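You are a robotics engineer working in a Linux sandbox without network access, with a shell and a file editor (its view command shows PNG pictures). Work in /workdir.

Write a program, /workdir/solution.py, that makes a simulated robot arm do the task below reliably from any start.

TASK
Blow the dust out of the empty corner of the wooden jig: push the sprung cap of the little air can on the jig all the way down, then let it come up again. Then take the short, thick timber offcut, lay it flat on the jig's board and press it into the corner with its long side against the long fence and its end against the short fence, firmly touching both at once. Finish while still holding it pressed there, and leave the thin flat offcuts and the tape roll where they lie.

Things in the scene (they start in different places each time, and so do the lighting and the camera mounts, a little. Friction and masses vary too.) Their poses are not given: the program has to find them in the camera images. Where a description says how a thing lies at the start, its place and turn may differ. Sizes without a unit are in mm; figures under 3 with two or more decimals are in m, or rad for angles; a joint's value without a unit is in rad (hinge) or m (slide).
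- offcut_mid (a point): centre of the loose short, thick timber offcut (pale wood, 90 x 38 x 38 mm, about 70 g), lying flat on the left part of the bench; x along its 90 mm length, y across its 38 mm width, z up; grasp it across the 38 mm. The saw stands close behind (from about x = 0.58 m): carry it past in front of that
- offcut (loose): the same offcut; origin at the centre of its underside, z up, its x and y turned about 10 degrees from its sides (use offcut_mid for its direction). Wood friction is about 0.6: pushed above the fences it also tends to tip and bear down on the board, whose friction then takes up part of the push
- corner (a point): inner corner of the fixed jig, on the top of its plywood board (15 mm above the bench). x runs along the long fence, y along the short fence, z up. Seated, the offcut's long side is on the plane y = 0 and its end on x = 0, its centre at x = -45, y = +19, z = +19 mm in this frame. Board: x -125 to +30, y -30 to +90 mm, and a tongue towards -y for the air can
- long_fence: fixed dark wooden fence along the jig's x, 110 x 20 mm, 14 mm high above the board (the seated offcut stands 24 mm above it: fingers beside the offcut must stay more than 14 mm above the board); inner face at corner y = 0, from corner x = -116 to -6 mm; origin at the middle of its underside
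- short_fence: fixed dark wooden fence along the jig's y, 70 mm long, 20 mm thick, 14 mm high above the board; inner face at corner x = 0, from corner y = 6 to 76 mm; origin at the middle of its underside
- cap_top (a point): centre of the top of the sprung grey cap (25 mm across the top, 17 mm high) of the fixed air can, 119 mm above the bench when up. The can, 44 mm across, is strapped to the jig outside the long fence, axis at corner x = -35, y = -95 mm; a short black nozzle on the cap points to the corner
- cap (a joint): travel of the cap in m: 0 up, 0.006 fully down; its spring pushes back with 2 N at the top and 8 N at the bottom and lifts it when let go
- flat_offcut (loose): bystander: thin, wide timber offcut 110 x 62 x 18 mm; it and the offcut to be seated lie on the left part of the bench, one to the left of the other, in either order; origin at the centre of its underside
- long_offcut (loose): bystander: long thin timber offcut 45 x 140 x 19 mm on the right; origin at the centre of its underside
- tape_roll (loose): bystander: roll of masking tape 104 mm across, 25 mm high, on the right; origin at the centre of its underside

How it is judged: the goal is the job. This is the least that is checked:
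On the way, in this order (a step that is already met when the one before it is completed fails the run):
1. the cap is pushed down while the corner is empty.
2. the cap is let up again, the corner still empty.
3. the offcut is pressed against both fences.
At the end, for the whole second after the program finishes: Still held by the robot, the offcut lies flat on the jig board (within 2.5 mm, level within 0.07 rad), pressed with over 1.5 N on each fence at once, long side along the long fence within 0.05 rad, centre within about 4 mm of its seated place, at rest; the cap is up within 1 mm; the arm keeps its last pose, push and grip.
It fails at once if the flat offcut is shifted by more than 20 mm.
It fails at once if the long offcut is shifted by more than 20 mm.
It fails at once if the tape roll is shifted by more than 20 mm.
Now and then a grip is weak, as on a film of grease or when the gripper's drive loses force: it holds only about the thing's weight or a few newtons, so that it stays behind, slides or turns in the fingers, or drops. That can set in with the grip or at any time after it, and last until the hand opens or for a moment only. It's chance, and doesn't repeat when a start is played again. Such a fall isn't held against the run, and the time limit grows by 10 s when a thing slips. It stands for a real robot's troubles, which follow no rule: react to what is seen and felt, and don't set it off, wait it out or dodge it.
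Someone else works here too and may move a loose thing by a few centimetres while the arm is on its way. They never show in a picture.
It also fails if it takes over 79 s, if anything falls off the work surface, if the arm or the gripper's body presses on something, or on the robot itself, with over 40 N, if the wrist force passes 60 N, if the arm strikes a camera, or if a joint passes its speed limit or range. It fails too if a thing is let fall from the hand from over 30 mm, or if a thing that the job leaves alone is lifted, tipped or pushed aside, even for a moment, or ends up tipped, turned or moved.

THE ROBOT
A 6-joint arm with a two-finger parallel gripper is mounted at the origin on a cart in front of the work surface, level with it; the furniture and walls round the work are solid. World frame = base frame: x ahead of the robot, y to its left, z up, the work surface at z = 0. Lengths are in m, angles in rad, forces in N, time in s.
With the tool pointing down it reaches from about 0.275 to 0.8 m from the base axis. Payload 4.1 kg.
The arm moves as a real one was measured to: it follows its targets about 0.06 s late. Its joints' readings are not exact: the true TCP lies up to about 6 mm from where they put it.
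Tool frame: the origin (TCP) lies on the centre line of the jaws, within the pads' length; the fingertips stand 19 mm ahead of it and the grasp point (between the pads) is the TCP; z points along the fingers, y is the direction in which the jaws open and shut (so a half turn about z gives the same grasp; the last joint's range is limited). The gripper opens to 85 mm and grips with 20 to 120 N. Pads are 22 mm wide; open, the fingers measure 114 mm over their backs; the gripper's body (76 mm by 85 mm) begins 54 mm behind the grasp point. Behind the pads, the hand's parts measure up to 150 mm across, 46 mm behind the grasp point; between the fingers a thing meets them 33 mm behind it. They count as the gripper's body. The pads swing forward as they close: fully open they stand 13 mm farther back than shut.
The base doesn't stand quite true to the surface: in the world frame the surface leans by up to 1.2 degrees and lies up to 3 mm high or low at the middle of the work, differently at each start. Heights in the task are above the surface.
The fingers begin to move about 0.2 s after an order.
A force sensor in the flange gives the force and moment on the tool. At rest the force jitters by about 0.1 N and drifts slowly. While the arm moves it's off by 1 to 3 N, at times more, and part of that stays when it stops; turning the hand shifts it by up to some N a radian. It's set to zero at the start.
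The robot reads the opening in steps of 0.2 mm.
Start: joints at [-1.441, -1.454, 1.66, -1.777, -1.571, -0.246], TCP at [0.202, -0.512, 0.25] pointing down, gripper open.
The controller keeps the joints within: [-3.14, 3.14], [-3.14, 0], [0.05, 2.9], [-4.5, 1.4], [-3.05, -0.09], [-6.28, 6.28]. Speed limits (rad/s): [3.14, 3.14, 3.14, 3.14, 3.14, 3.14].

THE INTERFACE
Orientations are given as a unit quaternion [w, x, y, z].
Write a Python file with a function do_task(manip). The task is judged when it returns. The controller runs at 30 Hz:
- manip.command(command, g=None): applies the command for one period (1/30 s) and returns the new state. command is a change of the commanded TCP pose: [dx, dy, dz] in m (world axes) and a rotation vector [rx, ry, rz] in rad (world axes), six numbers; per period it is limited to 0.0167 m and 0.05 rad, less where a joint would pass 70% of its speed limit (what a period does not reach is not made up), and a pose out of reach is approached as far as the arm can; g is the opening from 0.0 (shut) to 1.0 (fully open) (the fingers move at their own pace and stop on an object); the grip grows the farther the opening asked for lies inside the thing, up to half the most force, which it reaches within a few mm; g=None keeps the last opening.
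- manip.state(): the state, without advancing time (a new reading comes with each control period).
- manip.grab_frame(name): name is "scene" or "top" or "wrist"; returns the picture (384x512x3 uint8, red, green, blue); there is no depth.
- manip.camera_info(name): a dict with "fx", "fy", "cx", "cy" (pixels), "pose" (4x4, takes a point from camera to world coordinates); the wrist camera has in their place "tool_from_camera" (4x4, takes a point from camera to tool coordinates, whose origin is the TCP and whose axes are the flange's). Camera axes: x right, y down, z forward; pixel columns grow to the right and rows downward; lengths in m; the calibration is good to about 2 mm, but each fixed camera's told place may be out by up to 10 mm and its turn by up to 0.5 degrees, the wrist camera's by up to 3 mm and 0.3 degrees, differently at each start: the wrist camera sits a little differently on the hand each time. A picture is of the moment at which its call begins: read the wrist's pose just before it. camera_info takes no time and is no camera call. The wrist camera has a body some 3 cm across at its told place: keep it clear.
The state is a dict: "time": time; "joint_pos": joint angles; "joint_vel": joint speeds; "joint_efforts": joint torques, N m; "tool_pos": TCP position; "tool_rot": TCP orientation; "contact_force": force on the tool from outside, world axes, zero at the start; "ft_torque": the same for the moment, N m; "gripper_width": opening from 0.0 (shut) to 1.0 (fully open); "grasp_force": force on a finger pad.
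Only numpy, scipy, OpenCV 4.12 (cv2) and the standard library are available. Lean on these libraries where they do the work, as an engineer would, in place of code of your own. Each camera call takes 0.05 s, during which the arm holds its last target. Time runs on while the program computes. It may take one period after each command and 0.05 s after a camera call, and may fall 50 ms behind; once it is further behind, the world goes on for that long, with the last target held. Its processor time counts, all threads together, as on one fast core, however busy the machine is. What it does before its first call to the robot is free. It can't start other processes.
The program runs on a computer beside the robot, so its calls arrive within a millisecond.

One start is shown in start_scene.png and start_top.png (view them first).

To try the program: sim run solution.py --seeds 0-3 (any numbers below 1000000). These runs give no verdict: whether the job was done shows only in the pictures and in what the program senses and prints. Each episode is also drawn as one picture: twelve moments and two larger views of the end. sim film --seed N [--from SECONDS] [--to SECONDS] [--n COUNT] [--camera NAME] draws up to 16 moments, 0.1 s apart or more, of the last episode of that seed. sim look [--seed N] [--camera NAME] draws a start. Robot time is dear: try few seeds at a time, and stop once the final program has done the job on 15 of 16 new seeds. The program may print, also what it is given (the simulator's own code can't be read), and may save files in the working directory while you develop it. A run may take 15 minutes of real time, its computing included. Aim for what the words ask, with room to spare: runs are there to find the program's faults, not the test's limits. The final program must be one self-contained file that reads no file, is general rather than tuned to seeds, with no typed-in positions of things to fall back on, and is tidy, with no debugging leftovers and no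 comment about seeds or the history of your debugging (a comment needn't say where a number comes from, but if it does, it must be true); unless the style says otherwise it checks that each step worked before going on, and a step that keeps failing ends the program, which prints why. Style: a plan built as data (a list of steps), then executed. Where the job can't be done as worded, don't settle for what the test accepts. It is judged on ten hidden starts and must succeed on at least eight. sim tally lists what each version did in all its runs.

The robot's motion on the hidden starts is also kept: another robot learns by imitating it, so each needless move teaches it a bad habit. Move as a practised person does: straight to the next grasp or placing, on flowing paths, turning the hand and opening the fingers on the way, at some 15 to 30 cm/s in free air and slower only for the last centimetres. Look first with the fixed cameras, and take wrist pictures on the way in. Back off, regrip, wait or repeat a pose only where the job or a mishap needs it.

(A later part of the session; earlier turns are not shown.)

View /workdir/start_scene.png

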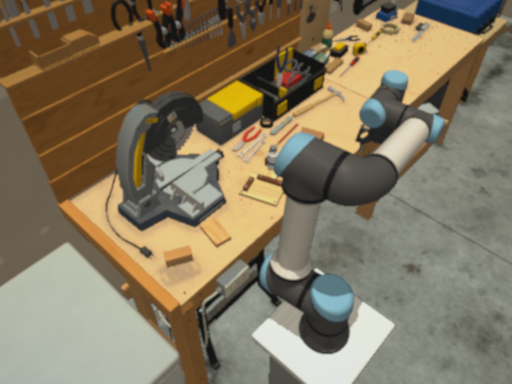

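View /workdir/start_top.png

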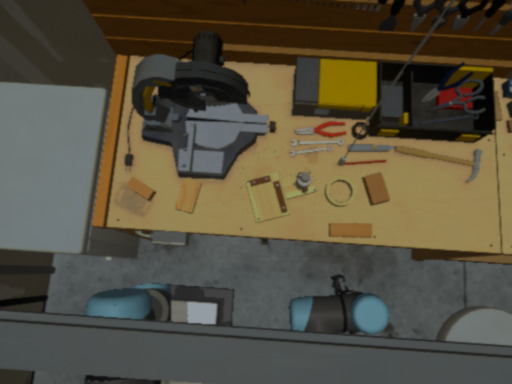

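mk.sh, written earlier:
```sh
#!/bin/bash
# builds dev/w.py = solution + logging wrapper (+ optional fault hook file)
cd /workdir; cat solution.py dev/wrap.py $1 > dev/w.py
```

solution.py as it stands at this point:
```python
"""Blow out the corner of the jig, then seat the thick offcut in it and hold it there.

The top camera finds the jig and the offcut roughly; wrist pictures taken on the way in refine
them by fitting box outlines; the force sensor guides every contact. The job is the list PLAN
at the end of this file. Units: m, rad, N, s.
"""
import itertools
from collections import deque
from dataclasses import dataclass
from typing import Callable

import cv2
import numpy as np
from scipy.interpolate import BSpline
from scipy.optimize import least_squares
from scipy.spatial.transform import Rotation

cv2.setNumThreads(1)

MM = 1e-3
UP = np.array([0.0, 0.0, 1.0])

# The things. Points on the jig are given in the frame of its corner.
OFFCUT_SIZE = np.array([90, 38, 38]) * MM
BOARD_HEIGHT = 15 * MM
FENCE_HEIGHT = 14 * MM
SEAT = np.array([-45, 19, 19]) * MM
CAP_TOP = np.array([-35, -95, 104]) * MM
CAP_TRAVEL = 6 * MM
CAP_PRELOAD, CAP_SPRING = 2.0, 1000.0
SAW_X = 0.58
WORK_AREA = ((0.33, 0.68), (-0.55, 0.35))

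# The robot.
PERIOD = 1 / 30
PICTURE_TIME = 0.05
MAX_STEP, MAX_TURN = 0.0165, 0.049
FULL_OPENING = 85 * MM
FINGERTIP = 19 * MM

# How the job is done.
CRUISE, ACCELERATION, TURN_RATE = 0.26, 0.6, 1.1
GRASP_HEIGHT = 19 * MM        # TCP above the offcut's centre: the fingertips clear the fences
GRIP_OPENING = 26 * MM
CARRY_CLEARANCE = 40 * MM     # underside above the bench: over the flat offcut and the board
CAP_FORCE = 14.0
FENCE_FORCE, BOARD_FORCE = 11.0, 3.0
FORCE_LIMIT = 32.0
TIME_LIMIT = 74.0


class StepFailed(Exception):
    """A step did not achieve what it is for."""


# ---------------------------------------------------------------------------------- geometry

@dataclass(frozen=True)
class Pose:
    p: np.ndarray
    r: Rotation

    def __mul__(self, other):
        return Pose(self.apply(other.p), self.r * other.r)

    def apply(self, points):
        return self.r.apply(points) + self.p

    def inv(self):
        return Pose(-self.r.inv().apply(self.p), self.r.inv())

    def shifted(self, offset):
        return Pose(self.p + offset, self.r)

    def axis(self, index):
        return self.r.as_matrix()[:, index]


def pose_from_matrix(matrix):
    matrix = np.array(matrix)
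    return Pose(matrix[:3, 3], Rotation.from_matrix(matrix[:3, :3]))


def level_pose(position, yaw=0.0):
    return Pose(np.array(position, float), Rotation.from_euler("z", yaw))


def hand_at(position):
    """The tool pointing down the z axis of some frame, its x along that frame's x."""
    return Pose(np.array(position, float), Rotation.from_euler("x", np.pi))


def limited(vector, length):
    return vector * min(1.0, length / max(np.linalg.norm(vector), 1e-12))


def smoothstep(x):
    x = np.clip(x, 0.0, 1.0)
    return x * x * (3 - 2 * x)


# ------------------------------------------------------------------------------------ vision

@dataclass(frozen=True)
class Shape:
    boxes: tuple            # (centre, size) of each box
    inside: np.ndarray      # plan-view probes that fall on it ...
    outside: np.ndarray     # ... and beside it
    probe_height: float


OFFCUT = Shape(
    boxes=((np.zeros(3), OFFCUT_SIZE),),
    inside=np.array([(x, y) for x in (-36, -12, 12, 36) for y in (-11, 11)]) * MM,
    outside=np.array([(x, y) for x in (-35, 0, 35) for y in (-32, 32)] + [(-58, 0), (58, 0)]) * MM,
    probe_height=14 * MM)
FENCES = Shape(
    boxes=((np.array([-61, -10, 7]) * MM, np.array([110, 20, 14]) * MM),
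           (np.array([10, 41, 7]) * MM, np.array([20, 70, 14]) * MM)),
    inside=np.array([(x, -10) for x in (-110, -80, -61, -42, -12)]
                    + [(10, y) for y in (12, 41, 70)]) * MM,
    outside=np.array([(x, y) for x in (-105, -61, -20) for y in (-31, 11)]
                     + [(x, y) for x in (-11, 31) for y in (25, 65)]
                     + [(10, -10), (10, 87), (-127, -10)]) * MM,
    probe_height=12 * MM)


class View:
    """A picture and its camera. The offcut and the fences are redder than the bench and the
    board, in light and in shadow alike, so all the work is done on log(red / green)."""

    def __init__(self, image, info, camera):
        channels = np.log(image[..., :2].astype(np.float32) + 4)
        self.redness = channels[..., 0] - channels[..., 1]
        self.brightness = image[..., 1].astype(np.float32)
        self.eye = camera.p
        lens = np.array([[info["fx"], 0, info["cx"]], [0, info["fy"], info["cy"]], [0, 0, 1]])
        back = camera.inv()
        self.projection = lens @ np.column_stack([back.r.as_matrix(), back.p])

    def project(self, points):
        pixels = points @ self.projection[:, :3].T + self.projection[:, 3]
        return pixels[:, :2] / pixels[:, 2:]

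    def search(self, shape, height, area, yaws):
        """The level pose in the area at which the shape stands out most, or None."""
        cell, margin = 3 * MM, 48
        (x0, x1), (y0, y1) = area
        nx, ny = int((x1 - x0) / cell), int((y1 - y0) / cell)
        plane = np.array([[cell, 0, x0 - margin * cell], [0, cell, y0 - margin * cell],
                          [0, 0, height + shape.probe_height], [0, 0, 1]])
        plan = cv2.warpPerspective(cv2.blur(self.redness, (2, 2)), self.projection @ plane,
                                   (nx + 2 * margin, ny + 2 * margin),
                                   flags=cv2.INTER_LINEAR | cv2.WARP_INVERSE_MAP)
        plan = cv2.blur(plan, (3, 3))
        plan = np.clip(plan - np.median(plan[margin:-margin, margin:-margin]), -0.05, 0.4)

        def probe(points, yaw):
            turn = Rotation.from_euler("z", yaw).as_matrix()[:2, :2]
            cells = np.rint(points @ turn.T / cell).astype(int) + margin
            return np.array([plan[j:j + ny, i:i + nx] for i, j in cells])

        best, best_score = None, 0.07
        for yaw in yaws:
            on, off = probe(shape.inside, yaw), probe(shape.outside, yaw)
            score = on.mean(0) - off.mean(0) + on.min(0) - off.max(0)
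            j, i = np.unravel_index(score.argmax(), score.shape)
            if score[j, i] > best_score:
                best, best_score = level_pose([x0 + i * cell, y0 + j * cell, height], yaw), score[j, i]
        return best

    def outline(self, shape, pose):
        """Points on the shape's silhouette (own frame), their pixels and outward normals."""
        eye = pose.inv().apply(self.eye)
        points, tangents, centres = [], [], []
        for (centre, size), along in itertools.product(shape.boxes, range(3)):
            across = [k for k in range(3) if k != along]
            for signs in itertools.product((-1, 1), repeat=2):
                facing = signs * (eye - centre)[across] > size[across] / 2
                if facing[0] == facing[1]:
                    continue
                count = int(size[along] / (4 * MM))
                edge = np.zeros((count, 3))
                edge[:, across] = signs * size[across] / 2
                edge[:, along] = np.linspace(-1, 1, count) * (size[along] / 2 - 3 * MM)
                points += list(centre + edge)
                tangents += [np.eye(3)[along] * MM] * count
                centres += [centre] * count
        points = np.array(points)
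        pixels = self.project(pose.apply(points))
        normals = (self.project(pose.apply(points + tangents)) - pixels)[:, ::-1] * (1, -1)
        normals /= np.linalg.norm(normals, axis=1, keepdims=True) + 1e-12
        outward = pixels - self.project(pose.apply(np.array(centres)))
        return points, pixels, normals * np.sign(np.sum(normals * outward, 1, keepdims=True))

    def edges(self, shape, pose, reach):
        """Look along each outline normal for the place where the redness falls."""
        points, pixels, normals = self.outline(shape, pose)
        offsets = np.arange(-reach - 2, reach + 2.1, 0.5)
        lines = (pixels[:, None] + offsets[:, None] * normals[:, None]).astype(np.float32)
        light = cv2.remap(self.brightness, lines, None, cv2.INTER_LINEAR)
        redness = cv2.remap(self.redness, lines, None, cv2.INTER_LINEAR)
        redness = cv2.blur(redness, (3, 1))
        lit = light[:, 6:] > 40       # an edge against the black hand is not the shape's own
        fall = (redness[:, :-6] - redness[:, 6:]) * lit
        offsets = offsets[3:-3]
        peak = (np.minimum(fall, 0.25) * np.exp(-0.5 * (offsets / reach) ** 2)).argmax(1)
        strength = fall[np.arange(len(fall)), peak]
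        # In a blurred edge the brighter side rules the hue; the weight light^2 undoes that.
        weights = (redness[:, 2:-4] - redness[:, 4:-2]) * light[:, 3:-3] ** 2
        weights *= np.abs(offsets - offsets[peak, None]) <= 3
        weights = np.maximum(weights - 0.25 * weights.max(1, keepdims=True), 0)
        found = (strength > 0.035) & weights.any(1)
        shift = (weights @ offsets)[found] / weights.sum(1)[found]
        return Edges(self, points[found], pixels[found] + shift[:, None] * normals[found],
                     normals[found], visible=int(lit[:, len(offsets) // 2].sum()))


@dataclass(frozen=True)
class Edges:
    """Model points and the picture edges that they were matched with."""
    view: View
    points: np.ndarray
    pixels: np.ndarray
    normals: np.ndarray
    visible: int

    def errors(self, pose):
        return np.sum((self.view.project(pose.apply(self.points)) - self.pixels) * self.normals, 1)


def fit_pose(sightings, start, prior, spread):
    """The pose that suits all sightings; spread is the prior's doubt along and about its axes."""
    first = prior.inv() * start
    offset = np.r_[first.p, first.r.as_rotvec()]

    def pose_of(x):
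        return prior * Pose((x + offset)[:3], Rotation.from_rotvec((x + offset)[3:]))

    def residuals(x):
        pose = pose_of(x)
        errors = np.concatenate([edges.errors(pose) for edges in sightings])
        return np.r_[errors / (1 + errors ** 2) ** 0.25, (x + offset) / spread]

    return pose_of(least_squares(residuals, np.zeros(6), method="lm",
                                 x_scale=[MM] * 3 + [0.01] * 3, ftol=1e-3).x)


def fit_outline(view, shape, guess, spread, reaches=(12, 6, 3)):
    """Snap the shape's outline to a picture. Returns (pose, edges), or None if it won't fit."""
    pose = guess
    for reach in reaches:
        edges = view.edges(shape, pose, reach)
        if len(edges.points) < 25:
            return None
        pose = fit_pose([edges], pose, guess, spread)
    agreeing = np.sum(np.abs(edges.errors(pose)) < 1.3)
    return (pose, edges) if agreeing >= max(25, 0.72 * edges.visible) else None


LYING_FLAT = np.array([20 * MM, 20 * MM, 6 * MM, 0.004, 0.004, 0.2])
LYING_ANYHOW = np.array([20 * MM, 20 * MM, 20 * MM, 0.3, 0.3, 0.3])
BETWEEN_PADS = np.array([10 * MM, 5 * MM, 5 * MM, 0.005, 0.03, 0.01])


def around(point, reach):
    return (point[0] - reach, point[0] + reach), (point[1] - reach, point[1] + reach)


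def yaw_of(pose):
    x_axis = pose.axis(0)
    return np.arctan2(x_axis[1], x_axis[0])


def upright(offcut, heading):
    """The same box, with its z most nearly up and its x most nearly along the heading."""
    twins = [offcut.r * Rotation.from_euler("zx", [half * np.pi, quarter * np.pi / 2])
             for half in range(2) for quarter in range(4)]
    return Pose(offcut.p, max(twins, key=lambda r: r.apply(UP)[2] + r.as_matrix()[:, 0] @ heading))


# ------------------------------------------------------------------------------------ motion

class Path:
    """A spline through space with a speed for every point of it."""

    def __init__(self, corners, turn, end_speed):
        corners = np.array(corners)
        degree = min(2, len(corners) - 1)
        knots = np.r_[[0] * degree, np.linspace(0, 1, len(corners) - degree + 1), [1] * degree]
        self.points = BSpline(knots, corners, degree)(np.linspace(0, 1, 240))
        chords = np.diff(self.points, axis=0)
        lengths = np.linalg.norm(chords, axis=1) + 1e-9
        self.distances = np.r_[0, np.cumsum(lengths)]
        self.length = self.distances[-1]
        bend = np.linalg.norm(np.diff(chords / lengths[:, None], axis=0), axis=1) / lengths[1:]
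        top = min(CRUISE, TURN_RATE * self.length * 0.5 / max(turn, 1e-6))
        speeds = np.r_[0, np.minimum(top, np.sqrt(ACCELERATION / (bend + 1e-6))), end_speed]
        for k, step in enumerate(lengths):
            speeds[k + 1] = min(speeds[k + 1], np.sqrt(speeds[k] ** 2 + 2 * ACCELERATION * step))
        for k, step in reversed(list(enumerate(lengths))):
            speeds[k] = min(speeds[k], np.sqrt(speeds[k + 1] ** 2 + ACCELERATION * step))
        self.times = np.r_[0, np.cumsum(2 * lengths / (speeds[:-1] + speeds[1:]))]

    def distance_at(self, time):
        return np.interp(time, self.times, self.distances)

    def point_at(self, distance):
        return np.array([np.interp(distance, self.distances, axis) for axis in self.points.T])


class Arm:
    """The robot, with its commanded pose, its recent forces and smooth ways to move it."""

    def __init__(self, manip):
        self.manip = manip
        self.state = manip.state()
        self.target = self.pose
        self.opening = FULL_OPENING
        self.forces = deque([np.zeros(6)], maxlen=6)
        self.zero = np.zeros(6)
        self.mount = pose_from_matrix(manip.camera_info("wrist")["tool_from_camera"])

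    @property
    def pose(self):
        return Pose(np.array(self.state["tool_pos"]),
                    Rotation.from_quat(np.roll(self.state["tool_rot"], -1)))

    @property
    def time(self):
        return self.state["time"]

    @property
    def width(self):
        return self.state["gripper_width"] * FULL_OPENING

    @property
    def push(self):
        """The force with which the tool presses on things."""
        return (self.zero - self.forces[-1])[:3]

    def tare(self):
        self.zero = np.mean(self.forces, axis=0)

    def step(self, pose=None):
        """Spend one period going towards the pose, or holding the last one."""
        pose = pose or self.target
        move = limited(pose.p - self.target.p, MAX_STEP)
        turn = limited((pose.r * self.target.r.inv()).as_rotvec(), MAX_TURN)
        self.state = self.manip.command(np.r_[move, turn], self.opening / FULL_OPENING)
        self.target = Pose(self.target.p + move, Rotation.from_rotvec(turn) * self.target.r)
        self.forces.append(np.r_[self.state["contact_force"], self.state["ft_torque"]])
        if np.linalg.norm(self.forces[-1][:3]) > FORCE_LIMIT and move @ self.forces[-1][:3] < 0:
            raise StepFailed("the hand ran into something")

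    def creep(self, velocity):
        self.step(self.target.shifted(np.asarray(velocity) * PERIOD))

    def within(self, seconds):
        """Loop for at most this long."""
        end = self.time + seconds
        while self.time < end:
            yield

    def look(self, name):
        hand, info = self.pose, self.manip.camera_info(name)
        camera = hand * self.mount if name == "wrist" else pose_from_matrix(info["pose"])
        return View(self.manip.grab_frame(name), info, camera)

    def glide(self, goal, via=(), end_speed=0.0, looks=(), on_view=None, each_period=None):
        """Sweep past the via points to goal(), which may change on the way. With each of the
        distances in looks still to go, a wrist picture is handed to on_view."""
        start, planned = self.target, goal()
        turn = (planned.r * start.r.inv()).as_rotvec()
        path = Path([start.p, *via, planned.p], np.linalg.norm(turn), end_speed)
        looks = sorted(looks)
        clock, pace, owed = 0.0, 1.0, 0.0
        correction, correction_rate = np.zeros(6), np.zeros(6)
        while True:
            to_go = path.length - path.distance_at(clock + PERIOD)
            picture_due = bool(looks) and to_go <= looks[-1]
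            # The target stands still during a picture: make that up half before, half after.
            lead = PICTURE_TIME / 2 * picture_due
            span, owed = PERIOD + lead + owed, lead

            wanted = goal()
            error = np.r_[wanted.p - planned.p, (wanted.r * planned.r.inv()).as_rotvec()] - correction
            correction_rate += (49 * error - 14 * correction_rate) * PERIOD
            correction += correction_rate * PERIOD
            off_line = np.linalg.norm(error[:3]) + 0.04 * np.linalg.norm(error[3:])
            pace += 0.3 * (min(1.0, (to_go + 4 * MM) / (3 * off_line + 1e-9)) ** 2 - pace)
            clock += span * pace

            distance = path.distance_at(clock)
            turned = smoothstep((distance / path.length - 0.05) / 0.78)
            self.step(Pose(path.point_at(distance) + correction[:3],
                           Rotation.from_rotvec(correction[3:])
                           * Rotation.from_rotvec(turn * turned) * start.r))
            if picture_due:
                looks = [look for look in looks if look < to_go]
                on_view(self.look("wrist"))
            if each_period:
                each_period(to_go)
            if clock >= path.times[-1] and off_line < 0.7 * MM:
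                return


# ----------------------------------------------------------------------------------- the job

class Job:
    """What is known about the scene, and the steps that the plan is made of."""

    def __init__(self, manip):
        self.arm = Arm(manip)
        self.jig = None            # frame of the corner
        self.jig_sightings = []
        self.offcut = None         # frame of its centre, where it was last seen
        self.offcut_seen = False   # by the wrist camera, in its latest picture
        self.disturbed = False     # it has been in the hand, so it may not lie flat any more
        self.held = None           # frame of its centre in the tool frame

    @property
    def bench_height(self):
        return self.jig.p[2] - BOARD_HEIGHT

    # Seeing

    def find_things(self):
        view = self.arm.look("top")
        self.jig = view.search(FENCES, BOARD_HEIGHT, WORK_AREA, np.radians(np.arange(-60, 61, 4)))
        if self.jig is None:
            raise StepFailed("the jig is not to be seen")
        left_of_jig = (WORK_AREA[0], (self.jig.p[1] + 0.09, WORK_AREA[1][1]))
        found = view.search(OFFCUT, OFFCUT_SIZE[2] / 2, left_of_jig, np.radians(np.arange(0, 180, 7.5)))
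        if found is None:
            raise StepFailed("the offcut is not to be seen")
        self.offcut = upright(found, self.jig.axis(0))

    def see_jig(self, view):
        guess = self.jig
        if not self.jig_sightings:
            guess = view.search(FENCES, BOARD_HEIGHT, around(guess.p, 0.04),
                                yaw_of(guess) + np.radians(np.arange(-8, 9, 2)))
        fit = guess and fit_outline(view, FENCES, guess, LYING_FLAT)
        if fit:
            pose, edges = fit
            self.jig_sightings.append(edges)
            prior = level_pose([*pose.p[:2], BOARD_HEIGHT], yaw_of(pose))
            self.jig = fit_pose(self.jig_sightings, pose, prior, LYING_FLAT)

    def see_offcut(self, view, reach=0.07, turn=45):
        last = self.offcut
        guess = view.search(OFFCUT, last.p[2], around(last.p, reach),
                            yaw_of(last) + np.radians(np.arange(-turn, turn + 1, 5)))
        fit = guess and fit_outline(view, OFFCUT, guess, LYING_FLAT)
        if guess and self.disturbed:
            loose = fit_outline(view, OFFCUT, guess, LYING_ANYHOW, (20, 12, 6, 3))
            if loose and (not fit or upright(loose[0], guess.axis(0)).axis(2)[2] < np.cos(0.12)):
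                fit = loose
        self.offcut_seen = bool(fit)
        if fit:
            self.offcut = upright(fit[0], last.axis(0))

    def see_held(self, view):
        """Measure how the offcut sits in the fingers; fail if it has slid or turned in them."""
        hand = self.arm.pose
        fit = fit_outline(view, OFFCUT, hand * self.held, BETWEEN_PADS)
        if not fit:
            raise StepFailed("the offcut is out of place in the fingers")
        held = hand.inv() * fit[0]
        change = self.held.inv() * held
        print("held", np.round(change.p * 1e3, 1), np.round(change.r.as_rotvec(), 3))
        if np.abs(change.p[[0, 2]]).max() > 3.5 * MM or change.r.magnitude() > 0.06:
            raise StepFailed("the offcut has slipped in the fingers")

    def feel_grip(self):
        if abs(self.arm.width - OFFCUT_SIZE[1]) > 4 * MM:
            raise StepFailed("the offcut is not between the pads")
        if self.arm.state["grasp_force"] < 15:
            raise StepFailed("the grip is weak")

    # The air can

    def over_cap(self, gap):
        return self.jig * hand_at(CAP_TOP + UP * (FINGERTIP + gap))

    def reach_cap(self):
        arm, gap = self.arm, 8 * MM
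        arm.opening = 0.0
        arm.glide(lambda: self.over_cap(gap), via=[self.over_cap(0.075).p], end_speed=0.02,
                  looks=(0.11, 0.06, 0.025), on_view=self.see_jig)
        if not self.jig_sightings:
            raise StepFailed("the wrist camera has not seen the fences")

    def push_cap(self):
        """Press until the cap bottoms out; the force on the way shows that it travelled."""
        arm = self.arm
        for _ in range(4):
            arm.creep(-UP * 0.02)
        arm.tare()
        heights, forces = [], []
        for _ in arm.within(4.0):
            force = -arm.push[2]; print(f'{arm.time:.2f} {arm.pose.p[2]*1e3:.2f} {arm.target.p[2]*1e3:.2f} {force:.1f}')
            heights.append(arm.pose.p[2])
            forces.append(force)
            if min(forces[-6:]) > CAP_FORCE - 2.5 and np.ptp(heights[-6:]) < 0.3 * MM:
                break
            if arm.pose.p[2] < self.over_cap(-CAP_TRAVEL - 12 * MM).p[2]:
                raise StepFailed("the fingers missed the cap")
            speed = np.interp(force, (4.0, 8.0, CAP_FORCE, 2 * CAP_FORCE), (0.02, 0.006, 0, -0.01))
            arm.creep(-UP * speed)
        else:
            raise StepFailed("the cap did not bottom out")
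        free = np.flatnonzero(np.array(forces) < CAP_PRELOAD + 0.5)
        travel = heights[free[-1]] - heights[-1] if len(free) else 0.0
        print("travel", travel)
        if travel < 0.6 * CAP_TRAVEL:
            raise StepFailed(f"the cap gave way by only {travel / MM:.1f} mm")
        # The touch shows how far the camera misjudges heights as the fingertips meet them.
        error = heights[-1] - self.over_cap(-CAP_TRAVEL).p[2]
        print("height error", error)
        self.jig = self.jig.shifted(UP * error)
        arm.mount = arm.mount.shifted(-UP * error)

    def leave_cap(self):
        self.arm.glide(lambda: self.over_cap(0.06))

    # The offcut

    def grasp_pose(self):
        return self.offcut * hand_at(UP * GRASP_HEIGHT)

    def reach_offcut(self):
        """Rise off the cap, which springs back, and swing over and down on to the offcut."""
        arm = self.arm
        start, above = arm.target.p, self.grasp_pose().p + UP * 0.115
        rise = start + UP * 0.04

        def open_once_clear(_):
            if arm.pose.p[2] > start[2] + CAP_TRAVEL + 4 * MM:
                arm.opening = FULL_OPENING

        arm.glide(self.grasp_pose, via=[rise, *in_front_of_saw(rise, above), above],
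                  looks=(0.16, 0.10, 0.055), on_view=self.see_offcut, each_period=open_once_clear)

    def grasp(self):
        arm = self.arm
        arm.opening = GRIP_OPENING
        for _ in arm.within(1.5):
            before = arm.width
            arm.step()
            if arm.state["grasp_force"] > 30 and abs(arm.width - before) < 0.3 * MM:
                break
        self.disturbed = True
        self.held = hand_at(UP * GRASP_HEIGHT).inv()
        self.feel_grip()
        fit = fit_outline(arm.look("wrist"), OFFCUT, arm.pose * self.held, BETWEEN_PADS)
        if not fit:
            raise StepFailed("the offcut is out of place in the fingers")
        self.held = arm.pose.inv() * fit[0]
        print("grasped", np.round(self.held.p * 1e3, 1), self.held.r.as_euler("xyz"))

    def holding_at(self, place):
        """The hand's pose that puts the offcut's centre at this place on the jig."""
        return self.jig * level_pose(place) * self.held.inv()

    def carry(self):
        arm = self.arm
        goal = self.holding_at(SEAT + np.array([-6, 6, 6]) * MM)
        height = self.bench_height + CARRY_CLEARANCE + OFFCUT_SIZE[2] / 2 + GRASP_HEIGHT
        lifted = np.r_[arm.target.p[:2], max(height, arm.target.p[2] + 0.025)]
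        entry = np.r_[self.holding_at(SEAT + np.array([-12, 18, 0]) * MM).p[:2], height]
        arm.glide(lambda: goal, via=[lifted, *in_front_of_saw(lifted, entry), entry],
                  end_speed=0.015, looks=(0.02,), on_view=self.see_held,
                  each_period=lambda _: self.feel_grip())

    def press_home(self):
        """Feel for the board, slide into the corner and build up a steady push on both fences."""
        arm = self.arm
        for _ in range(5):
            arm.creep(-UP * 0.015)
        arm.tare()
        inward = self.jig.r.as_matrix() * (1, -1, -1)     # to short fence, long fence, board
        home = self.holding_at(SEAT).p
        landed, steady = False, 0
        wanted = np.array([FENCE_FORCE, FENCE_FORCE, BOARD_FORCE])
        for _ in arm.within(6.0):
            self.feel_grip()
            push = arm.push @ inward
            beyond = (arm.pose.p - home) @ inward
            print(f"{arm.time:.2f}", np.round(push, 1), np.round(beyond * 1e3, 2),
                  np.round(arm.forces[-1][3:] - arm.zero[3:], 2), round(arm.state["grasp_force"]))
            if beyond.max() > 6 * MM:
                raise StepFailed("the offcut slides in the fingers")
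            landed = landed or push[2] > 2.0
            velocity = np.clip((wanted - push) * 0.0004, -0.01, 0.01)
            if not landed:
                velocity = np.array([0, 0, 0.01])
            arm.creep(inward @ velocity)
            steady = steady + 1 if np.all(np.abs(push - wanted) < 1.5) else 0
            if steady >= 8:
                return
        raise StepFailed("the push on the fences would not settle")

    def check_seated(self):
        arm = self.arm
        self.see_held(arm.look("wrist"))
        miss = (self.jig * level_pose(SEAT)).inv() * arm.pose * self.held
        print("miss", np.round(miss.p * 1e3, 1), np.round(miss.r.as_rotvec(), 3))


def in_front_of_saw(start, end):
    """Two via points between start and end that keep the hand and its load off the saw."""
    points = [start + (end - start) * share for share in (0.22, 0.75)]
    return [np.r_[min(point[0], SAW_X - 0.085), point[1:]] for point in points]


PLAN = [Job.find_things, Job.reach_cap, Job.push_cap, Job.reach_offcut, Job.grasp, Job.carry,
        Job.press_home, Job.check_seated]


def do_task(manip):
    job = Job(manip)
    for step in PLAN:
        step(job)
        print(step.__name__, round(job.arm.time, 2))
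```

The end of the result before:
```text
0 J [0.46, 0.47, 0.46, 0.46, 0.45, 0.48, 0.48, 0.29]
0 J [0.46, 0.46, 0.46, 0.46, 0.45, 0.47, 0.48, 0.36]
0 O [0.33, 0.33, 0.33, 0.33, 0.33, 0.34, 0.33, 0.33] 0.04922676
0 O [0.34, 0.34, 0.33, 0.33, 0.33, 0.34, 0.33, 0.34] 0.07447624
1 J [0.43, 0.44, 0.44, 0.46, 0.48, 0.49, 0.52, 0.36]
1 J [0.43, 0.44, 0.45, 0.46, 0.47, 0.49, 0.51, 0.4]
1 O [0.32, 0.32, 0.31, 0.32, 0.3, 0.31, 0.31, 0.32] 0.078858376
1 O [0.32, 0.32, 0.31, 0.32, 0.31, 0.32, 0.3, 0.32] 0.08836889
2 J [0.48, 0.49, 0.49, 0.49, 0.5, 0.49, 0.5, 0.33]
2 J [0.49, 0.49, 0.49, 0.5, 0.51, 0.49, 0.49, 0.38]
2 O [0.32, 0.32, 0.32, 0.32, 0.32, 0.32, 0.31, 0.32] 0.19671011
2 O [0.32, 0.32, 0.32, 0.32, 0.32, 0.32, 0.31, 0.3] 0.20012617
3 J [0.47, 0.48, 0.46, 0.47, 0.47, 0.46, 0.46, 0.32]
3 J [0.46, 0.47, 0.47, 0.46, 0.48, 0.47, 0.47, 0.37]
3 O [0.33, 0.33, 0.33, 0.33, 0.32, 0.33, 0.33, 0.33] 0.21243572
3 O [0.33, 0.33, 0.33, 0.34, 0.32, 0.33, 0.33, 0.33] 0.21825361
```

```bash
cd /workdir; python3 - <<'E'
s=open('solution.py').read()
def rep(a,b):
    global s
    assert a in s,a
    s=s.replace(a,b)
rep("from collections import deque","from collections import Counter, deque")
rep("0.26, 0.6, 1.1","0.26, 0.6, 1.35")
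rep("GRASP_HEIGHT = 19 * MM        #","GRASP_HEIGHT = 20 * MM        #")
rep("GRIP_OPENING = 26 * MM\n","GRIP_OPENING = 26 * MM\nREGRIP_OPENING = 66 * MM      # narrow enough to work beside the air can\n")
rep("FENCE_FORCE, BOARD_FORCE = 11.0, 3.0","SEATING_FORCES = np.array([11.0, 11.0, 4.0])    # on the short fence, long fence and board")
rep("TIME_LIMIT = 74.0","MAX_TRIES = 4\nTIME_LIMIT = 72.0")
rep('''    def search(self, shape''','''    def tone(self, shape, pose):
        """How red the shape is."""
        probes = np.column_stack([shape.inside, np.full(len(shape.inside), shape.probe_height)])
        pixels = self.project(pose.apply(probes))[None].astype(np.float32)
        return np.median(cv2.remap(self.redness, pixels, None, cv2.INTER_LINEAR))

    def keep_only(self, tone):
        """Turn whatever is clearly redder than this tone into background."""
        redder = cv2.blur(self.redness, (3, 3)) > tone + 0.075
        redder = cv2.morphologyEx(redder.astype(np.uint8), cv2.MORPH_OPEN, np.ones((3, 3))) > 0
        self.redness[redder] = tone - 0.12
        self.in_sight |= redder

    def search(self, shape''')
rep("        self.eye = camera.p\n","        self.in_sight = self.brightness > 40       # not hidden by the black hand\n        self.eye = camera.p\n")
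rep("        lit = light[:, 6:] > 40       # an edge against the black hand is not the shape's own\n","        clear = cv2.remap(self.in_sight.astype(np.uint8), lines, None, cv2.INTER_NEAREST)[:, 6:]\n")
rep("redness[:, 6:]) * lit","redness[:, 6:]) * clear")
rep("int(lit[:,","int(clear[:,")
rep("reaches=(12, 6, 3)):","reaches=(12, 6, 3), share=0.72):")
rep('''"""Snap the shape's outline to a picture. Returns (pose, edges), or None if it won't fit."""''','''"""Snap the shape's outline to a picture. Returns (pose, edges), or None if less than the
    given share of the outline agrees with it."""''')
rep("0.72 * edges.visible","share * edges.visible")
rep("0.004, 0.004, 0.2])","0.002, 0.002, 0.2])")
rep("BETWEEN_PADS = np.array([10 * MM, 5 * MM, 5 * MM, 0.005, 0.03, 0.01])","JUST_GRASPED = np.array([10 * MM, 5 * MM, 3 * MM, 0.001, 0.001, 0.01])\nBETWEEN_PADS = np.array([10 * MM, 5 * MM, 5 * MM, 0.002, 0.03, 0.01])")
rep("def __init__(self, corners, turn, end_speed):","def __init__(self, corners, turn, start_speed, end_speed):")
rep("speeds = np.r_[0, np.minimum(top, np.sqrt(ACCELERATION / (bend + 1e-6))), end_speed]","speeds = np.minimum(top, np.sqrt(ACCELERATION / (bend + 1e-6)))\n        speeds = np.r_[start_speed, speeds, end_speed]")
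rep("        self.opening = FULL_OPENING\n","        self.velocity = np.zeros(3)\n        self.opening = FULL_OPENING\n")
rep("        self.forces = deque([np.zeros(6)], maxlen=6)\n        self.zero = np.zeros(6)","        self.forces = deque([np.zeros(3)], maxlen=5)\n        self.zero = np.zeros(3)")
rep("return (self.zero - self.forces[-1])[:3]","return self.zero - self.forces[-1]")
rep('''        self.state = self.manip.command(np.r_[move, turn], self.opening / FULL_OPENING)
''','''        before = self.time
        self.state = self.manip.command(np.r_[move, turn], self.opening / FULL_OPENING)
        self.velocity = move / max(self.time - before, PERIOD)
''')
rep('''np.r_[self.state["contact_force"], self.state["ft_torque"]])
        if np.linalg.norm(self.forces[-1][:3]) > FORCE_LIMIT and move @ self.forces[-1][:3] < 0:
''','''np.array(self.state["contact_force"]))
        if np.linalg.norm(self.forces[-1]) > FORCE_LIMIT and move @ self.forces[-1] < 0:
''')
rep('''    def within(self''','''    def halt(self):
        """Come to rest quickly and, if pressing hard on something, give way to it."""
        velocity = limited(self.velocity, CRUISE)
        while np.linalg.norm(velocity) > 0.05 and np.linalg.norm(self.forces[-1]) < 15:
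            velocity = velocity - limited(velocity, 0.05)
            self.creep(velocity)
        for _ in self.within(1.0):
            if np.linalg.norm(self.forces[-1]) < 20:
                break
            self.creep(limited(self.forces[-1], 0.04))

    def within(self''')
rep('''distances in looks still to go, a wrist picture is handed to on_view."""''','''distances in looks still to go (if negative: gone), a wrist picture is handed to on_view."""''')
rep('''np.linalg.norm(turn), end_speed)
        looks = sorted(looks)''','''np.linalg.norm(turn),
                    np.linalg.norm(self.velocity), end_speed)
        looks = sorted(look if look > 0 else path.length + look for look in looks)''')
rep('''            if each_period:
                each_period(to_go)''','''            if each_period:
                each_period()''')
s=s[:s.index("# ----------------------------------------------------------------------------------- the job")]+'''def in_front_of_saw(start, end):
    """Two via points between start and end that keep the hand and its load off the saw."""
    if abs(end[1] - start[1]) < 0.10:
        return []
    points = [start + (end - start) * share for share in (0.22, 0.75)]
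    return [np.r_[min(point[0], SAW_X - 0.085), point[1:]] for point in points]


def apart(a, b):
    """Horizontal distance between two poses."""
    return np.linalg.norm((a.p - b.p)[:2])


# ----------------------------------------------------------------------------------- the job

class Job:
    """What is known about the scene, and the actions that the plan is made of."""

    def __init__(self, manip):
        self.arm = Arm(manip)
        self.jig = None            # frame of the corner
        self.jig_sightings = []
        self.offcut = None         # frame of its centre, where it last lay
        self.offcut_tone = None    # its redness in wrist pictures
        self.offcut_seen = False   # in the latest wrist picture
        self.disturbed = False     # it has been in the hand, so it may not lie flat any more
        self.held = None           # frame of its centre in the tool frame
        self.aloft = False         # lifted and not yet set down

    # Seeing and feeling

    def find_things(self):
        view = self.arm.look("top")
        self.jig = view.search(FENCES, BOARD_HEIGHT, WORK_AREA, np.radians(np.arange(-60, 61, 4)))
        if self.jig is None:
            raise StepFailed("the jig is not to be seen")
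        left_of_jig = (WORK_AREA[0], (self.jig.p[1] + 0.09, WORK_AREA[1][1]))
        found = view.search(OFFCUT, OFFCUT_SIZE[2] / 2, left_of_jig,
                            np.radians(np.arange(0, 180, 7.5)))
        if found is None:
            raise StepFailed("the offcut is not to be seen")
        self.offcut = upright(found, self.jig.axis(0))

    def see_jig(self, view):
        guess = self.jig
        if not self.jig_sightings:
            guess = view.search(FENCES, BOARD_HEIGHT, around(guess.p, 0.04),
                                yaw_of(guess) + np.radians(np.arange(-8, 9, 2)))
        fit = guess and fit_outline(view, FENCES, guess, LYING_FLAT)
        if fit:
            pose, edges = fit
            self.jig_sightings.append(edges)
            prior = level_pose([*pose.p[:2], BOARD_HEIGHT], yaw_of(pose))
            self.jig = fit_pose(self.jig_sightings, pose, prior, LYING_FLAT)

    def see_offcut(self, view, reach=0.07, turn=45):
        """Find the offcut within this reach and turn (degrees) of where it last lay."""
        last = self.offcut
        if self.disturbed:
            view.keep_only(self.offcut_tone)
        guess = view.search(OFFCUT, last.p[2], around(last.p, reach),
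                            yaw_of(last) + np.radians(np.arange(-turn, turn + 1, 5)))
        fit = guess and fit_outline(view, OFFCUT, guess, LYING_FLAT)
        if guess and self.disturbed:
            fit = self.allowing_tilt(view, guess, last) or fit
        self.offcut_seen = bool(fit)
        if fit:
            self.offcut = upright(fit[0], last.axis(0))
            if self.offcut_tone is None:
                self.offcut_tone = view.tone(OFFCUT, self.offcut)
        print("  see", f"{self.arm.time:.2f}", bool(guess), bool(fit), np.round(self.offcut.p * 1e3, 1), np.round(self.offcut.r.as_euler("xyz"), 3))  #DBG

    @staticmethod
    def allowing_tilt(view, guess, last):
        """The best fit of an offcut that leans on something, or None if it lies flat."""
        starts = [guess] + [guess * Pose(np.zeros(3), Rotation.from_euler("x", roll))
                            for roll in (-0.45, 0.45)]
        fits = [fit_outline(view, OFFCUT, start, LYING_ANYHOW, (16, 8, 3)) for start in starts]
        best = max(filter(None, fits), default=None,
                   key=lambda fit: np.sum(np.exp(-fit[1].errors(fit[0]) ** 2)) / fit[1].visible)
        return best if best and upright(best[0], last.axis(0)).axis(2)[2] < np.cos(0.1) else None

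    def fit_in_hand(self, view, spread):
        """The offcut's frame in the tool frame, or None if it is not where the grasp left it."""
        hand = self.arm.pose
        view.keep_only(self.offcut_tone)
        fit = fit_outline(view, OFFCUT, hand * self.held, spread, share=0.55)
        return fit and hand.inv() * fit[0]

    def see_grip(self, view):
        held = self.fit_in_hand(view, BETWEEN_PADS)
        if not held:
            raise StepFailed("the offcut is out of place in the fingers")
        slip = self.held.inv() * held
        print("  held", f"{self.arm.time:.2f}", np.round(slip.p * 1e3, 1), np.round(slip.r.as_rotvec(), 3))  #DBG
        if np.abs(slip.p[[0, 2]]).max() > 4 * MM or slip.r.magnitude() > 0.05:
            raise StepFailed("the offcut has slipped in the fingers")

    def has_offcut(self):
        return self.arm.width > OFFCUT_SIZE[1] - 4 * MM

    def feel_grip(self):
        if not self.has_offcut():
            raise StepFailed("the offcut is not in the fingers")
        if self.arm.width > OFFCUT_SIZE[1] + 4 * MM:
            raise StepFailed("the offcut is askew in the fingers")
        if self.arm.state["grasp_force"] < 15:
            raise StepFailed("the grip is weak")

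    # The air can

    def over_cap(self, gap):
        return self.jig * hand_at(CAP_TOP + UP * (FINGERTIP + gap))

    def reach_cap(self):
        self.arm.opening = 0.0
        self.arm.glide(lambda: self.over_cap(9 * MM), via=[self.over_cap(0.075).p], end_speed=0.02,
                       looks=(0.11, 0.06, 0.025), on_view=self.see_jig)
        if not self.jig_sightings:
            raise StepFailed("the wrist camera has not seen the fences")

    def push_cap(self):
        """Press until the cap bottoms out; the force on the way shows that it travelled."""
        arm = self.arm
        for _ in range(5):
            arm.creep(-UP * 0.02)
        arm.tare()
        heights, forces = [], []
        for _ in arm.within(4.0):
            heights.append(arm.pose.p[2])
            forces.append(-arm.push[2])
            if min(forces[-8:]) > CAP_FORCE - 2.5 and np.ptp(heights[-8:]) < 0.3 * MM:
                break
            if heights[-1] < self.over_cap(-CAP_TRAVEL - 10 * MM).p[2]:
                raise StepFailed("the fingers missed the cap")
            arm.creep(-UP * np.interp(forces[-1], (5, 9, CAP_FORCE, 25), (0.02, 0.008, 0, -0.008)))
        else:
            raise StepFailed("the cap did not bottom out")
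        untouched = np.flatnonzero(np.array(forces) < CAP_PRELOAD + 0.5)
        travel = heights[untouched[-1]] - heights[-1]
        if travel < CAP_TRAVEL / 2:
            raise StepFailed(f"the cap gave way by only {travel / MM:.1f} mm")
        # The touch shows by how much the camera misjudges heights relative to the fingertips.
        error = heights[-1] - self.over_cap(-CAP_TRAVEL).p[2]
        print("  cap", round(travel * 1e3, 1), round(error * 1e3, 1), round(max(forces), 1), np.round(arm.push, 1), len(self.jig_sightings))  #DBG
        self.jig = self.jig.shifted(UP * error)
        arm.mount = arm.mount.shifted(-UP * error)

    def let_cap_up(self):
        """Rise off the cap; its spring must be felt following the fingers."""
        arm, followed = self.arm, []
        for _ in arm.within(1.5):
            arm.creep(UP * min(0.04, arm.velocity[2] + 0.015))
            gap = arm.pose.p[2] - self.over_cap(0).p[2]
            if -0.75 * CAP_TRAVEL < gap < -0.25 * CAP_TRAVEL:
                followed.append(-arm.push[2])
            if gap > 0:
                break
        print("  follow", np.round(followed, 1))  #DBG
        if max(followed, default=0.0) < CAP_PRELOAD:
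            raise StepFailed("the cap did not spring back")

    def back_off_cap(self):
        """Rise to where the wrist camera sees the jig well, and measure it afresh."""
        self.jig_sightings.clear()
        above = Pose(np.r_[self.arm.target.p[:2], self.over_cap(0.07).p[2]], self.arm.target.r)
        self.arm.glide(lambda: above)
        self.see_jig(self.arm.look("wrist"))

    # The offcut

    def grasp_pose(self):
        return self.offcut * hand_at(UP * GRASP_HEIGHT)

    def holding_at(self, offset_mm):
        """The hand's pose that puts the offcut this far from its seat, along the jig's axes."""
        return self.jig * level_pose(SEAT + np.array(offset_mm) * MM) * self.held.inv()

    def reach_offcut(self):
        """Swing over and down on to the offcut, following it if it is moved meanwhile."""
        arm, grasp = self.arm, self.grasp_pose()
        arm.opening = REGRIP_OPENING if self.disturbed else FULL_OPENING
        if np.linalg.norm(grasp.p - arm.target.p) < 0.03:
            arm.glide(self.grasp_pose)
            return
        if apart(grasp, arm.target) > 0.15:
            rise, above = arm.target.p + UP * 0.035, grasp.p + self.offcut.axis(2) * 0.115
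            via = [rise, *in_front_of_saw(rise, above), above]
        else:
            via = [grasp.p + self.offcut.axis(2) * 0.075]

        def follow(view):
            self.see_offcut(view)
            if not self.offcut_seen and arm.pose.p[2] < grasp.p[2] + 0.05:
                raise StepFailed("the offcut is not under the hand")

        arm.glide(self.grasp_pose, via=via, looks=(0.15, 0.08, 0.035), on_view=follow)

    def grasp(self):
        arm = self.arm
        arm.opening = GRIP_OPENING
        self.disturbed = True
        self.held = hand_at(UP * GRASP_HEIGHT).inv()
        for _ in arm.within(1.0):
            before = arm.width
            arm.step()
            if arm.state["grasp_force"] > 30 and abs(arm.width - before) < 0.3 * MM:
                break
        self.feel_grip()
        self.held = self.fit_in_hand(arm.look("wrist"), JUST_GRASPED) or self.held
        print("  grasped", np.round(self.held.p * 1e3, 1), np.round(self.held.r.as_euler("xyz"), 3), arm.width)  #DBG

    def carry(self):
        """Take the offcut, low and in front of the saw, to just short of its seat."""
        arm, goal = self.arm, self.holding_at((-5, 5, 7))
        start = arm.target
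        if apart(start, goal) < 0.03 and start.p[2] < goal.p[2]:
            via, looks = [np.r_[start.p[:2], goal.p[2] + 4 * MM]], ()
        else:
            entry = self.holding_at((-10, 16, (CARRY_CLEARANCE - BOARD_HEIGHT) / MM)).p
            lifted = np.r_[start.p[:2], max(entry[2], start.p[2] + 0.025)]
            via, looks = [lifted, *in_front_of_saw(lifted, entry), entry], (-0.035, 0.11, 0.025)
        self.aloft = True
        arm.glide(lambda: goal, via=via, end_speed=0.015, looks=looks, on_view=self.see_grip,
                  each_period=self.feel_grip)

    def land(self):
        """Lower the offcut until the board is felt."""
        arm = self.arm
        for _ in range(5):
            arm.creep(-UP * 0.015)
        arm.tare()
        self.aloft = False
        while -arm.push[2] < 2.5:
            self.feel_grip()
            if arm.pose.p[2] < self.holding_at((0, 0, -5)).p[2]:
                raise StepFailed("the board is not felt under the offcut")
            arm.creep(-UP * 0.012)

    def press_home(self):
        """Slide into the corner and build up a steady push on both fences."""
        arm, home = self.arm, self.holding_at((0, 0, 0)).p
        inward = self.jig.r.as_matrix() * (1, -1, -1)
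        gains = np.array([0.5, 0.9, 0.35]) * MM     # m/s per N; the fingers give most sideways
        touching = np.array([False, False, True])
        recent = deque(maxlen=8)
        for _ in arm.within(5.0):
            self.feel_grip()
            push, beyond = arm.push @ inward, (arm.pose.p - home) @ inward
            if len(recent) == 0 or _ is None and round(arm.time * 30) % 4 == 0: print(f"   {arm.time:.2f}", np.round(push, 1), np.round(beyond * 1e3, 2))  #DBG
            if beyond.max() > 7 * MM:
                raise StepFailed("the offcut slides in the fingers")
            recent.append((push, beyond))
            pushes, places = np.array(recent).transpose(1, 0, 2)
            if (np.all(np.abs(pushes - SEATING_FORCES) < (2, 2, 3.5))
                    and np.ptp(places, axis=0).max() < 0.25 * MM and len(recent) == recent.maxlen):
                print(f"  end {arm.time:.2f}", np.round(push, 1), np.round(beyond * 1e3, 2))  #DBG
                if beyond.min() < -4 * MM:
                    raise StepFailed("the offcut is stopped short of its seat")
                return
            touching |= (push > 4.5) & (beyond > -2 * MM) | (push > 8)
            velocity = np.where(touching, (SEATING_FORCES - push) * gains, 0.012)
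            arm.creep(inward @ velocity)
        raise StepFailed("the push on the fences does not settle")

    def check_seated(self):
        arm = self.arm
        self.see_grip(arm.look("wrist"))
        arm.step()
        self.feel_grip()
        if np.min((arm.push @ self.jig.r.as_matrix() * (1, -1, -1))[:2] / SEATING_FORCES[:2]) < 0.7:
            raise StepFailed("the push on the fences has faded")

    # After a mishap

    def put_down(self):
        """If the offcut is still in the fingers, stand it on the nearer place known to be free."""
        arm = self.arm
        if self.aloft and self.has_offcut():
            place = min(self.grasp_pose(), self.holding_at((-10, 10, 0)),
                        key=lambda pose: apart(pose, arm.target))
            above = Pose(np.r_[place.p[:2], arm.target.p[2]], place.r)
            if apart(above, arm.target) > 8 * MM:
                arm.glide(lambda: above, via=in_front_of_saw(arm.target.p, above.p))
            for _ in range(4):
                arm.creep(-UP * 0.01)
            arm.tare()
            while self.has_offcut() and -arm.push[2] < 5 and arm.pose.p[2] > place.p[2] + MM:
                arm.creep(-UP * 0.025)
        self.aloft = False

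    def let_go(self):
        arm, still_there = self.arm, self.has_offcut()
        self.offcut = upright(arm.pose * self.held, arm.pose.axis(0))
        arm.opening = REGRIP_OPENING
        self.offcut_seen = False
        if still_there:
            for _ in arm.within(1.0):
                arm.step()
                if arm.width > REGRIP_OPENING - 5 * MM:
                    break
            view = arm.look("wrist")
            view.keep_only(self.offcut_tone)
            fit = fit_outline(view, OFFCUT, level_pose(self.offcut.p, yaw_of(self.offcut)),
                              LYING_FLAT, (28, 12, 6, 3))
            print("  letgo", fit and np.round((fit[0].p - self.offcut.p) * 1e3, 1))  #DBG
            if fit:
                self.offcut, self.offcut_seen = fit[0], True

    def look_for_offcut(self):
        """Unless it lies in sight between the fingers, rise until the wrist camera finds it."""
        arm = self.arm
        if self.offcut_seen:
            return
        yaw = yaw_of(arm.target)
        self.offcut = level_pose([*self.offcut.p[:2], self.jig.p[2] + 10 * MM], yaw)
        for height, reach in ((0.14, 0.10), (0.20, 0.14), (0.27, 0.20)):
            above = level_pose([*arm.target.p[:2], height], yaw) * hand_at((0, 0, 0))
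            arm.glide(lambda: above)
            self.see_offcut(arm.look("wrist"), reach, turn=90)
            if self.offcut_seen:
                self.offcut = upright(self.offcut, self.jig.axis(0) + 0.5 * arm.target.axis(0))
                return
        raise StepFailed("the offcut is nowhere to be seen")


# ---------------------------------------------------------------------------------- the plan

@dataclass(frozen=True)
class Step:
    name: str
    action: Callable
    resume_at: str       # the step of the plan to go on from if this one fails ...
    remedy: tuple = ()   # ... after these steps


BACK_OFF = (Step("back off the cap", Job.back_off_cap, "reach the cap"),)
SEARCH = (Step("look for the offcut", Job.look_for_offcut, "reach the offcut"),)
RELEASE = (Step("let go", Job.let_go, "reach the offcut", SEARCH), *SEARCH)
REGRIP = (Step("put the offcut down", Job.put_down, "reach the offcut", RELEASE), *RELEASE)

PLAN = [
    Step("find the things", Job.find_things, "find the things"),
    Step("reach the cap", Job.reach_cap, "reach the cap", BACK_OFF),
    Step("push the cap down", Job.push_cap, "reach the cap", BACK_OFF),
    Step("let the cap up", Job.let_cap_up, "reach the cap", BACK_OFF),
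    Step("reach the offcut", Job.reach_offcut, "reach the offcut", SEARCH),
    Step("grasp the offcut", Job.grasp, "reach the offcut", REGRIP),
    Step("carry it to the jig", Job.carry, "reach the offcut", REGRIP),
    Step("lay it on the board", Job.land, "reach the offcut", REGRIP),
    Step("press it into the corner", Job.press_home, "reach the offcut", REGRIP),
    Step("check that it is seated", Job.check_seated, "reach the offcut", REGRIP),
]


def do_task(manip):
    job, failures, to_do = Job(manip), Counter(), deque(PLAN)
    names = [step.name for step in PLAN]
    while to_do:
        step = to_do.popleft()
        try:
            step.action(job)
            print(f"{job.arm.time:.2f} ok {step.name}")  #DBG
        except StepFailed as reason:
            print(f"{job.arm.time:.1f} s: could not {step.name}: {reason}")
            job.arm.halt()
            failures[step.name] += 1
            if failures[step.name] >= MAX_TRIES or job.arm.time > TIME_LIMIT:
                print(f"Giving up at '{step.name}' after {failures[step.name]} failure(s): {reason}")
                return
            to_do = deque([*step.remedy, *PLAN[names.index(step.resume_at):]])
    print(f"{job.arm.time:.1f} s: the offcut is held pressed into the corner")
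'''
s=s.replace("CAP_PRELOAD, CAP_SPRING = 2.0, 1000.0","CAP_PRELOAD = 2.0").replace("FENCE_HEIGHT = 14 * MM\n","")
open('solution.py','w').write(s)
E
dev/mk.sh; sim run dev/w.py --seeds 1,2,5
```

```text
seed 1: ran (18.13 s)
  peaks (forces smoothed over 0.04 s; joint_speed as a share of its limit): {'wrist_N': 20.14, 'joint_speed': 0.47}
  printed:
    0.00 ok find the things
    2.90 ok reach the cap
      cap 5.6 -0.3 19.2 [  6.4  -5.5 -14.1] 3
    4.00 ok push the cap down
      follow [5.4 4.5 3.3]
    4.27 ok let the cap up
      see 6.50 True True [526.2 147.7  17.1] [-0.     0.    -0.519]
      see 6.85 True True [526.8 147.2  16.8] [-0.    -0.    -0.517]
      see 7.10 True True [527.4 146.9  17.4] [-0.     0.    -0.517]
    7.58 ok reach the offcut
      grasped [ 0.9 -1.5 20.6] [ 3.141e+00 -0.000e+00 -1.000e-03] 0.03650322014051522
    8.18 ok grasp the offcut
      held 8.60 [-0.1 -0.1 -0.2] [-0.     0.002  0.001]
      held 9.98 [ 0.  -0.1 -0.2] [-0.     0.003  0.002]
      held 10.43 [ 0.2 -0.1 -0.3] [-0.    -0.008  0.002]
    10.78 ok carry it to the jig
    11.42 ok lay it on the board
       11.42 [-0.2  0.2  4.1] [-5.01 -5.04  0.56]
       11.45 [ 1.9  2.4 11.2] [-4.91 -4.93  0.71]
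       11.48 [1.8 1.5 8.4] [-4.64 -4.61  0.67]
       11.72 [1.5 0.2 4. ] [-1.97 -1.85  0.65]
       11.75 [1.1 0.7 3.9] [-1.6  -1.46  0.68]
       11.85 [1.6 0.5 4.3] [-0.4  -0.27  0.72]
       11.88 [1.4 0.7 3.9] [0.01 0.14 0.7 ]
       12.12 [11.1 10.2 11.1] [1.62 1.91 0.75]
       12.15 [10.3  9.2  8.6] [1.61 1.92 0.7 ]
       12.25 [9.9 9.2 7.4] [1.61 1.98 0.67]
       12.28 [10.2  9.5  7.5] [1.59 2.   0.69]
      end 12.48 [10.8 10.3  6.4] [1.61 2.08 0.63]
    12.48 ok press it into the corner
    12.5 s: could not check that it is seated: the offcut is out of place in the fingers
    12.48 ok put the offcut down
      letgo [-0.  -0.2  2.2]
    12.93 ok let go
    12.93 ok look for the offcut
    13.15 ok reach the offcut
      grasped [ 0.  -1.4 20.5] [-3.142e+00  0.000e+00  1.000e-03] 0.03634098360655738
    13.62 ok grasp the offcut
    14.03 ok carry it to the jig
    14.50 ok lay it on the board
       14.50 [1.5 2.9 8.3] [-5.   -5.02 -1.44]
       14.53 [ 2.   2.8 11. ] [-4.91 -4.82 -1.43]
       14.67 [1.  0.9 5. ] [-3.56 -3.4  -1.46]
       14.80 [1.  0.8 4.2] [-1.97 -1.82 -1.44]
       14.93 [1.3 1.2 4. ] [-0.35 -0.26 -1.46]
       15.07 [1.1 0.7 3.8] [ 1.24  1.32 -1.4 ]
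       15.20 [11.4 12.6 14.2] [ 1.7   2.5  -1.36]
       15.33 [9.6 8.4 6.3] [ 1.69  2.55 -1.48]
       15.47 [10.3 10.2  7.2] [ 1.71  2.62 -1.51]
       15.60 [10.5 10.3  6.1] [ 1.74  2.62 -1.53]
      end 15.70 [10.6 10.4  5.7] [ 1.76  2.66 -1.56]
    15.70 ok press it into the corner
      held 15.70 [-0.   0.2 -0.7] [ 0.    -0.007  0.001]
    15.78 ok check that it is seated
    15.8 s: the offcut is held pressed into the corner
    after 1s: dF [-0.   0.   0.1]
    /workdir/dev/logs/1527753.pkl
seed 2: ran (14.28 s)
  peaks (forces smoothed over 0.04 s; joint_speed as a share of its limit): {'wrist_N': 18.77, 'joint_speed': 0.55}; upsets: ['offcut was moved 19 mm at 5.7 s']
  printed:
    0.00 ok find the things
    2.43 ok reach the cap
      cap 5.5 1.3 18.7 [  5.3  -5.3 -14.2] 3
    3.47 ok push the cap down
      follow [6.3 4.9 3.7]
    3.73 ok let the cap up
      see 5.97 True True [575.3 141.7  22.9] [ 0.     0.    -1.184]
      see 6.28 True True [575.3 140.3  23. ] [ 0.    -0.    -1.175]
      see 6.53 True True [575.4 139.8  23.6] [ 0.     0.    -1.176]
    7.02 ok reach the offcut
      grasped [ 0.4  0.9 20. ] [ 3.142  0.    -0.   ] 0.03650322014051522
    7.62 ok grasp the offcut
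      held 8.07 [-0.1 -0.1 -0.3] [-0.    -0.003  0.002]
      held 9.35 [-0.   0.  -0.1] [-0.     0.    -0.001]
      held 9.80 [ 0. -0. -0.] [-0.    -0.003  0.002]
    10.15 ok carry it to the jig
    10.68 ok lay it on the board
       10.68 [1.4 0.7 4.5] [-5.04 -4.98 -0.66]
       10.92 [1.4 0.6 5. ] [-2.64 -2.68 -0.58]
       10.95 [1.2 0.6 4.7] [-2.25 -2.25 -0.58]
       11.05 [1.2 0.9 4.7] [-1.07 -1.08 -0.57]
       11.08 [1.2 0.7 4.7] [-0.66 -0.68 -0.58]
       11.32 [12.1  7.  11.1] [ 0.84  1.3  -0.55]
       11.35 [10.3  5.9  8.9] [ 0.82  1.38 -0.57]
       11.45 [9.1 4.7 6.7] [ 0.86  1.87 -0.73]
       11.48 [9.8 7.2 8. ] [ 0.87  1.97 -0.71]
       11.72 [10.   9.8  6.8] [ 0.91  2.12 -0.76]
       11.75 [10.1 10.   6.7] [ 0.93  2.12 -0.78]
       11.85 [10.2 10.4  6.3] [ 0.91  2.15 -0.79]
      end 11.85 [10.2 10.4  6.3] [ 0.91  2.15 -0.79]
    11.85 ok press it into the corner
      held 11.85 [-0.2  0.2  1.4] [-0.     0.015 -0.002]
    11.93 ok check that it is seated
    11.9 s: the offcut is held pressed into the corner
    after 1s: dF [-0.3 -0.4 -0. ]
    /workdir/dev/logs/1527232.pkl
seed 5: ran (13.62 s)
  peaks (forces smoothed over 0.04 s; joint_speed as a share of its limit): {'wrist_N': 22.18, 'joint_speed': 0.53}
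  printed:
    0.00 ok find the things
    2.50 ok reach the cap
      cap 5.7 1.0 22.4 [  6.5  -5.3 -15. ] 3
    3.53 ok push the cap down
      follow [5.  4.3 2.4]
    3.80 ok let the cap up
      see 5.37 True True [433.8  42.1  22.8] [ 0.    -0.    -1.247]
      see 5.82 True True [434.1  41.9  22.3] [ 0.     0.    -1.242]
      see 6.07 True True [434.3  41.9  22.2] [ 0.     0.    -1.245]
    6.55 ok reach the offcut
      grasped [-0.1  1.3 20.8] [ 3.142e+00 -0.000e+00  2.000e-03] 0.03650322014051522
    7.15 ok grasp the offcut
      held 7.63 [ 0.1 -0.  -0. ] [ 0.     0.004 -0.001]
      held 8.35 [ 0.1 -0.   0.1] [-0.     0.01  -0.002]
      held 9.07 [ 0.2 -0.1  0.3] [-0.     0.01  -0.002]
    9.45 ok carry it to the jig
    10.02 ok lay it on the board
       10.02 [1.6 0.2 5.9] [-5.01 -4.95 -0.29]
       10.12 [1.5 1.1 7.6] [-4.19 -4.22 -0.12]
       10.15 [1.3 1.  6.3] [-3.79 -3.85 -0.17]
       10.25 [1.3 0.5 5. ] [-2.62 -2.66 -0.22]
       10.28 [1.3 0.3 4.7] [-2.22 -2.27 -0.22]
       10.52 [1.5 1.3 4.1] [ 0.55  0.53 -0.25]
       10.55 [1.2 1.  4.2] [ 0.92  0.88 -0.2 ]
       10.65 [13.5  7.4 14. ] [ 1.31  1.72 -0.06]
       10.68 [12.2  8.6 12.4] [ 1.31  1.79 -0.1 ]
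       10.92 [9.2 9.8 7.5] [ 1.39  1.95 -0.31]
       10.95 [ 9.2 10.   7.4] [ 1.38  1.96 -0.29]
       11.05 [ 9.4 10.2  6.9] [ 1.42  1.98 -0.34]
       11.08 [ 9.4 10.4  6.8] [ 1.44  1.99 -0.36]
      end 11.18 [ 9.7 10.6  6.1] [ 1.48  2.   -0.43]
    11.18 ok press it into the corner
      held 11.18 [-0.  -0.   0.9] [-0.     0.017 -0.001]
    11.27 ok check that it is seated
    11.3 s: the offcut is held pressed into the corner
    after 1s: dF [0.1 0.1 0.3]
    /workdir/dev/logs/1527006.pkl
seed 1 drawn, picture: /workdir/pics/film_21_1.png
seed 2 drawn, picture: /workdir/pics/film_21_2.png
seed 5 drawn, picture: /workdir/pics/film_21_5.png
3 run
```

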